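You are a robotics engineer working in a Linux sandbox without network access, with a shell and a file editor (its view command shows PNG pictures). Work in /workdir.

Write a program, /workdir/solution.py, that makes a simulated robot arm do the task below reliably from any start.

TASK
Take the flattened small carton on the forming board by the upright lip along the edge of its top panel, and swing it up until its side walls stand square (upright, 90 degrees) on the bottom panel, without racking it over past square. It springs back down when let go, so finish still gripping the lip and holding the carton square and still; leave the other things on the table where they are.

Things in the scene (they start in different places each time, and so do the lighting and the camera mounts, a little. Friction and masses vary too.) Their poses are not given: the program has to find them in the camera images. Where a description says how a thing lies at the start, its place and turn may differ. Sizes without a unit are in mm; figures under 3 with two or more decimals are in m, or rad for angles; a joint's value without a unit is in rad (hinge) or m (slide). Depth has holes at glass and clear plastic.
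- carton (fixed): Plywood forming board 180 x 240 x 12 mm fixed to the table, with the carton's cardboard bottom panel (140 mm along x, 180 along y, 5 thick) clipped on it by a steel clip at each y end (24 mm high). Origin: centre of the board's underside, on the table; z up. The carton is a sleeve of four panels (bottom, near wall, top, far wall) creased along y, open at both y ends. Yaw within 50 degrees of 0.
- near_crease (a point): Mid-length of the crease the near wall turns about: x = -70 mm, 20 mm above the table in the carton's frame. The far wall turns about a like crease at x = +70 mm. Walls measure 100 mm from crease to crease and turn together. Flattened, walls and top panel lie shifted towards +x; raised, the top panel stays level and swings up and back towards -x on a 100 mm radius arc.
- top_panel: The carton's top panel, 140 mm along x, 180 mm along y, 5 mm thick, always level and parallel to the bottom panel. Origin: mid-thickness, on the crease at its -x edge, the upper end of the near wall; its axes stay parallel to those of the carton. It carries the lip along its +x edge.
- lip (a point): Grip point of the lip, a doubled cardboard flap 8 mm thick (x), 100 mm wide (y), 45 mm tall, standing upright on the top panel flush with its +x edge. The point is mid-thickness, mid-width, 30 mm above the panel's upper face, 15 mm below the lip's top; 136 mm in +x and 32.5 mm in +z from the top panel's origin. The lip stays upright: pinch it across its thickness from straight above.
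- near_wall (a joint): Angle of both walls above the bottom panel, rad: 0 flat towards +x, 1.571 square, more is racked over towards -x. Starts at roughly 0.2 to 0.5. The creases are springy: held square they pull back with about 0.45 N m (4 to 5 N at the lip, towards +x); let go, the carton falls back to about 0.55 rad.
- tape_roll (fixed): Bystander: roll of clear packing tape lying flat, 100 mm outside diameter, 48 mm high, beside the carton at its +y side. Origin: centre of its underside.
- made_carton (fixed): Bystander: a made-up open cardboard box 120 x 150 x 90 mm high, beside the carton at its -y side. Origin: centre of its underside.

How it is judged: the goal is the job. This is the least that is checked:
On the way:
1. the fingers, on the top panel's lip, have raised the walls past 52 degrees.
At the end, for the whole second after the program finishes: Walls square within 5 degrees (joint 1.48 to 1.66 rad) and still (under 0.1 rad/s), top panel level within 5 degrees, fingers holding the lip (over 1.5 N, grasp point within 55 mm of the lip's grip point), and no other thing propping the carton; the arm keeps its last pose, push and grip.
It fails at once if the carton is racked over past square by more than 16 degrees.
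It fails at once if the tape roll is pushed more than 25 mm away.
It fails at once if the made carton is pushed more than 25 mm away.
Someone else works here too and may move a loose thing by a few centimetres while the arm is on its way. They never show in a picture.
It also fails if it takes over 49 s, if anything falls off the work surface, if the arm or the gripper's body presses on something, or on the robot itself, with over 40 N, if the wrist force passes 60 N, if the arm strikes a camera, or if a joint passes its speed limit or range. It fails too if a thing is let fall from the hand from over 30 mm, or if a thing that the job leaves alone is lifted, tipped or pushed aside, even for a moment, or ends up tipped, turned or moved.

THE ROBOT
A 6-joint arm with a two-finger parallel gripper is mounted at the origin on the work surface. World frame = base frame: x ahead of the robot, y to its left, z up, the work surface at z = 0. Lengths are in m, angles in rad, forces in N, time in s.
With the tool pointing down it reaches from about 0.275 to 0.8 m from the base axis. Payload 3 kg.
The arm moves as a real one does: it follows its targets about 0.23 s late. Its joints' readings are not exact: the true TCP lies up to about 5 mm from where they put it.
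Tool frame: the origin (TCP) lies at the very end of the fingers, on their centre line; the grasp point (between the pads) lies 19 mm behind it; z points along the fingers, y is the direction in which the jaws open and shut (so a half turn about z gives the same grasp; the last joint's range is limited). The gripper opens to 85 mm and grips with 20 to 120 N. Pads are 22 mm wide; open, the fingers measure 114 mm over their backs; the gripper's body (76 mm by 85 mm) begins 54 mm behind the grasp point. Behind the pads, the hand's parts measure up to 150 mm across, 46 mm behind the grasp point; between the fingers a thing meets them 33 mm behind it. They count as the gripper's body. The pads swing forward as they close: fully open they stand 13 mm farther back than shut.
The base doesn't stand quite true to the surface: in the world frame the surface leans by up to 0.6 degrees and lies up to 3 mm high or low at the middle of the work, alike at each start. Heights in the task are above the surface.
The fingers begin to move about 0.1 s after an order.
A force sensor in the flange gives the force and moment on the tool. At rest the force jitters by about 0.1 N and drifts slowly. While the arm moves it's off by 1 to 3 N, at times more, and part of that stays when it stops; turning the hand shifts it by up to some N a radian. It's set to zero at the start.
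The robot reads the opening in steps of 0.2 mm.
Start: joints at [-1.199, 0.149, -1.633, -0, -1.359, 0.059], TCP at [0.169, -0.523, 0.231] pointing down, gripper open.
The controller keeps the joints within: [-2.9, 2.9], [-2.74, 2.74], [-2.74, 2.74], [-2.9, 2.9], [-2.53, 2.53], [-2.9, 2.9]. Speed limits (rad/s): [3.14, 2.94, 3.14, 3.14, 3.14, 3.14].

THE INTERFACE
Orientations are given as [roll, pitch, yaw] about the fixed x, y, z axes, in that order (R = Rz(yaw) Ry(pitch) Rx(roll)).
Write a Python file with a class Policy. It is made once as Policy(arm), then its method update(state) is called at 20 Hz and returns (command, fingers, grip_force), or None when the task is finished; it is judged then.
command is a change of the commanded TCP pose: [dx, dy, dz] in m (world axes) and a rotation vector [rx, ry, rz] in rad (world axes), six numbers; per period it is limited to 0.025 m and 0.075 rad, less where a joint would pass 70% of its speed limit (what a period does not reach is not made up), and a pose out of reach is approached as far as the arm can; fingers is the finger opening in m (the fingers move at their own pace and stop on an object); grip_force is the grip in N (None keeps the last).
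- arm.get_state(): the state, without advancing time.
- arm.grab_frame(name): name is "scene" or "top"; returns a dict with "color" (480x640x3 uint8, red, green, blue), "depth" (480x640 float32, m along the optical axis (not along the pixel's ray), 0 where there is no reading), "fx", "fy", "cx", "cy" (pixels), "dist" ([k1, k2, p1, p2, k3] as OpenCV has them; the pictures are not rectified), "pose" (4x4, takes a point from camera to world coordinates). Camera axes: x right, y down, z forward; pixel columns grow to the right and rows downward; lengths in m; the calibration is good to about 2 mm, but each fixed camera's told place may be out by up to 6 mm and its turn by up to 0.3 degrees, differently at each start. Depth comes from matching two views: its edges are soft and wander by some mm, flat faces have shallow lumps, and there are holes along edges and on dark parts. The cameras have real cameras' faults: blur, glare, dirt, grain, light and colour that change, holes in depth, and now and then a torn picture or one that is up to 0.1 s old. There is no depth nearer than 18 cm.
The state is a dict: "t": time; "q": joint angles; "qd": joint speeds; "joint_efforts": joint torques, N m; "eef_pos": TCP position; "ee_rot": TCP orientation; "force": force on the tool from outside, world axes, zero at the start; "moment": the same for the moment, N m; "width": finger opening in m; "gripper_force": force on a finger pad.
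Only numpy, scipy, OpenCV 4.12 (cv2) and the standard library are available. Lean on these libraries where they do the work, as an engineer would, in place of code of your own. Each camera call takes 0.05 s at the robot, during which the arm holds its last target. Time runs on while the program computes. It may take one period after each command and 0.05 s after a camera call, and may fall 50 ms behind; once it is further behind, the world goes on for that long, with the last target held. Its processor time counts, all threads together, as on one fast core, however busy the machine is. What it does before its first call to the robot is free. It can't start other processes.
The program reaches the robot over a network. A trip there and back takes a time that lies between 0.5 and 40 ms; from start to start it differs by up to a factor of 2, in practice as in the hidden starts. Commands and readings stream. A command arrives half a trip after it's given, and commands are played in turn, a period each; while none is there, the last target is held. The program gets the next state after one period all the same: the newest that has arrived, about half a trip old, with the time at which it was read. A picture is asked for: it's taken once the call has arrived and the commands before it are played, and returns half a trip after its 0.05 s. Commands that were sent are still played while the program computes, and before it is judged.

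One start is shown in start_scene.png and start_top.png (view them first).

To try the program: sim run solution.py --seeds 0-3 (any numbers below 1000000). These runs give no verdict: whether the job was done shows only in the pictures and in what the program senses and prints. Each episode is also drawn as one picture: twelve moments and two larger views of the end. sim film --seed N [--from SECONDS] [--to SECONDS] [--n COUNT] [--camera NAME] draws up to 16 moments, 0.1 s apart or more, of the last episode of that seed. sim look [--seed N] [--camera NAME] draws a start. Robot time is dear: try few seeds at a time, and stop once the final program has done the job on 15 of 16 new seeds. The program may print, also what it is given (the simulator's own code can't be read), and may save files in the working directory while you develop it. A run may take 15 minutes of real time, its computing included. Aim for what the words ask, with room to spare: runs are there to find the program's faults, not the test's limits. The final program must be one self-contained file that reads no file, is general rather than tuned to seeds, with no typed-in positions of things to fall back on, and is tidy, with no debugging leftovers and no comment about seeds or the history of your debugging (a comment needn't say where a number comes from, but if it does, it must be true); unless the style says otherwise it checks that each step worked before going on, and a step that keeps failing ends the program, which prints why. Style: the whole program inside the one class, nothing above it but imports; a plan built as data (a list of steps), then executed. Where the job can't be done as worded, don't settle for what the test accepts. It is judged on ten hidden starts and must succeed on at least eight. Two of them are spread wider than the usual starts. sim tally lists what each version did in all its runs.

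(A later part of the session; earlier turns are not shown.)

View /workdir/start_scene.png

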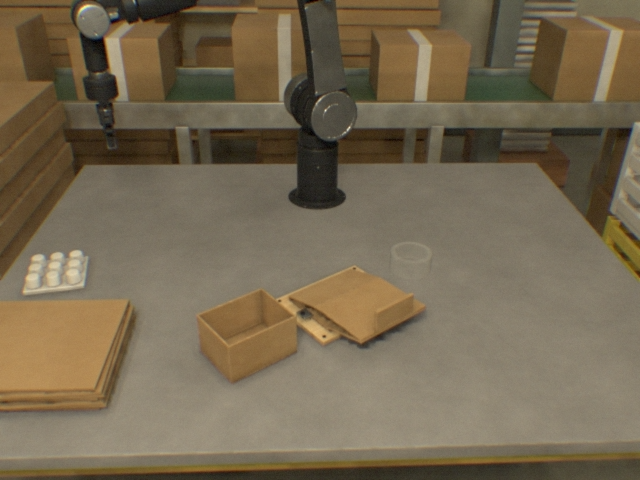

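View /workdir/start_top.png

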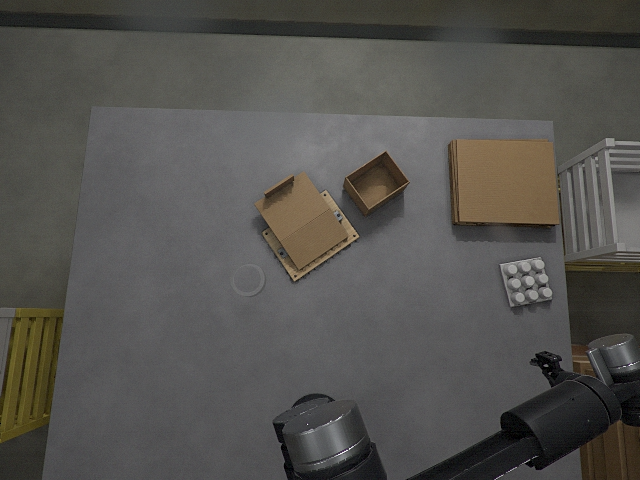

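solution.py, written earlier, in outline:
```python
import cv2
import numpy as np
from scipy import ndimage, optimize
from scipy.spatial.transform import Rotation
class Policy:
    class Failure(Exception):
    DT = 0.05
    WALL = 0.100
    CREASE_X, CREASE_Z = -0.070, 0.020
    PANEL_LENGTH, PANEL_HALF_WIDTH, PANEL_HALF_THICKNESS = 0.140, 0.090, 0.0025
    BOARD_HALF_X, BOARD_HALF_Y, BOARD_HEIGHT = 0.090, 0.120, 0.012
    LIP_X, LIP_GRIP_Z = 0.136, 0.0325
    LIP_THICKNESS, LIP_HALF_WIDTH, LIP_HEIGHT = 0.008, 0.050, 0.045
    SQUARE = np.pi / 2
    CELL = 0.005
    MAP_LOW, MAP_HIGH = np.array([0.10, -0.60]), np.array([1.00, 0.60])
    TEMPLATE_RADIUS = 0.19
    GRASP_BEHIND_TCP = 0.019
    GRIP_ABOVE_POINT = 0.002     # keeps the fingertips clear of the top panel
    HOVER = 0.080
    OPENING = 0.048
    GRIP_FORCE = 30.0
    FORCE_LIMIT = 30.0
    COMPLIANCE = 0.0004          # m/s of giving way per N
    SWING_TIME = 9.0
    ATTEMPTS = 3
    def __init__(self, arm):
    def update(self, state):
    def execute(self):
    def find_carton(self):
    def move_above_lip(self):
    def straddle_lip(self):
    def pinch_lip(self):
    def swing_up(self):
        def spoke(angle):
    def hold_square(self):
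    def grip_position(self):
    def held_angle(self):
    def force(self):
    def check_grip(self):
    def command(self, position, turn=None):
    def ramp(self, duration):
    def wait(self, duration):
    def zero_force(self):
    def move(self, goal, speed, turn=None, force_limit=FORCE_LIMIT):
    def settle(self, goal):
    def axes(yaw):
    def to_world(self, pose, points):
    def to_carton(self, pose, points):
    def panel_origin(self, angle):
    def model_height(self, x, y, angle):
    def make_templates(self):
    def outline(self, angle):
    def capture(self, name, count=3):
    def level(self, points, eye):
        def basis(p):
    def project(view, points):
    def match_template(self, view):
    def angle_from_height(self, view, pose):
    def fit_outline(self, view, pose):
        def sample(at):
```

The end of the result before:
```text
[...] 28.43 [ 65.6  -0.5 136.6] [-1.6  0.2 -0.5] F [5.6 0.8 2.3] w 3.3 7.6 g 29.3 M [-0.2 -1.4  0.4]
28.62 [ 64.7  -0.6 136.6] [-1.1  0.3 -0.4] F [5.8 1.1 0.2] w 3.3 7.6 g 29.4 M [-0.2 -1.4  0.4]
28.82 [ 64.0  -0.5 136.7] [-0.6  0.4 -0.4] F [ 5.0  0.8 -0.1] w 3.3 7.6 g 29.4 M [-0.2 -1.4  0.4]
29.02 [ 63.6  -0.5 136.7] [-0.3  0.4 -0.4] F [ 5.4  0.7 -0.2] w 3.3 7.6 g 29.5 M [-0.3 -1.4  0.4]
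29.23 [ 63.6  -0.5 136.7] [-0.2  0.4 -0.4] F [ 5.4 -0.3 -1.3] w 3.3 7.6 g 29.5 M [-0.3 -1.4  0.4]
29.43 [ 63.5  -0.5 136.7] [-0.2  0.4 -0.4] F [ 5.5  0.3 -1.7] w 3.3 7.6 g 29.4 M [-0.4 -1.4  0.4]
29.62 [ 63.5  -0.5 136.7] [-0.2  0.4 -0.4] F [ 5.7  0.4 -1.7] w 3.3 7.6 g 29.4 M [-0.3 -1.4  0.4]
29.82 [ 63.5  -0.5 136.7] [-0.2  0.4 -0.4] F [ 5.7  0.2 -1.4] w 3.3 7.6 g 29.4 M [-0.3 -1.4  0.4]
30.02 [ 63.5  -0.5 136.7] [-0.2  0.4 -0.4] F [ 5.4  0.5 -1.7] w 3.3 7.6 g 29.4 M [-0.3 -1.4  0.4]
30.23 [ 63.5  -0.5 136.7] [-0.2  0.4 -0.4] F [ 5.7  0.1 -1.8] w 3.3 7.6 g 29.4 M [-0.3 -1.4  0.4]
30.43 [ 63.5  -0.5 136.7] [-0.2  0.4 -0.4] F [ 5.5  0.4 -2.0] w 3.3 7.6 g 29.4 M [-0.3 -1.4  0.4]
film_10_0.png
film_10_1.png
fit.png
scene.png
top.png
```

View /workdir/pics/film_10_1.png

```bash
cd /workdir; cat > endv.py <<'E'
import sys,pickle,numpy as np,cv2
from solution import Policy
class A:
    def grab_frame(s,n): return s.fr[n].pop(0)
    def get_state(s): return dict(eef_pos=[0,0,0],ee_rot=[0,0,0])
a=A(); p=Policy(a); rows=[]
for n in sys.argv[1:]:
    d=pickle.load(open(n,'rb')); a.fr={c:[f for t,m,f in d['fr'] if m==c][-3:] for c in('top','scene')}
    k=d['carton'].copy(); k[3]=np.pi/2; ims=[]
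    for cam in('top','scene'):
        V=p.capture(cam)
        px=p.project(V,p.to_world(k,p.outline(k[3])[0])); c=px.mean(0).astype(int)
        im=cv2.resize(V['colour'][c[1]-80:c[1]+80,c[0]-80:c[0]+80,::-1],None,fx=3,fy=3,interpolation=cv2.INTER_CUBIC)
        for u in ((px-c+[80,80]+.5)*3-.5)[::2]: cv2.circle(im,tuple(np.round(u).astype(int)),1,(0,255,0),-1)
        ims.append(im)
    P=p.to_carton(k,V['points']); P=P[(abs(P[:,1])<.075)&(abs(P[:,0])<.12)]
    im=np.zeros((480,480,3),'u1')
    for x,y,z in P: cv2.circle(im,(int(240+x*2000),int(460-z*2000)),0,(255,255,255))
    cv2.rectangle(im,(95,215),(385,420),(0,255,0)); ims.append(im)
    rows.append(np.hstack(ims))
cv2.imwrite('pics/end.png',np.vstack(rows))
E
python3 endv.py data/r*.pkl
```

View /workdir/pics/end.png

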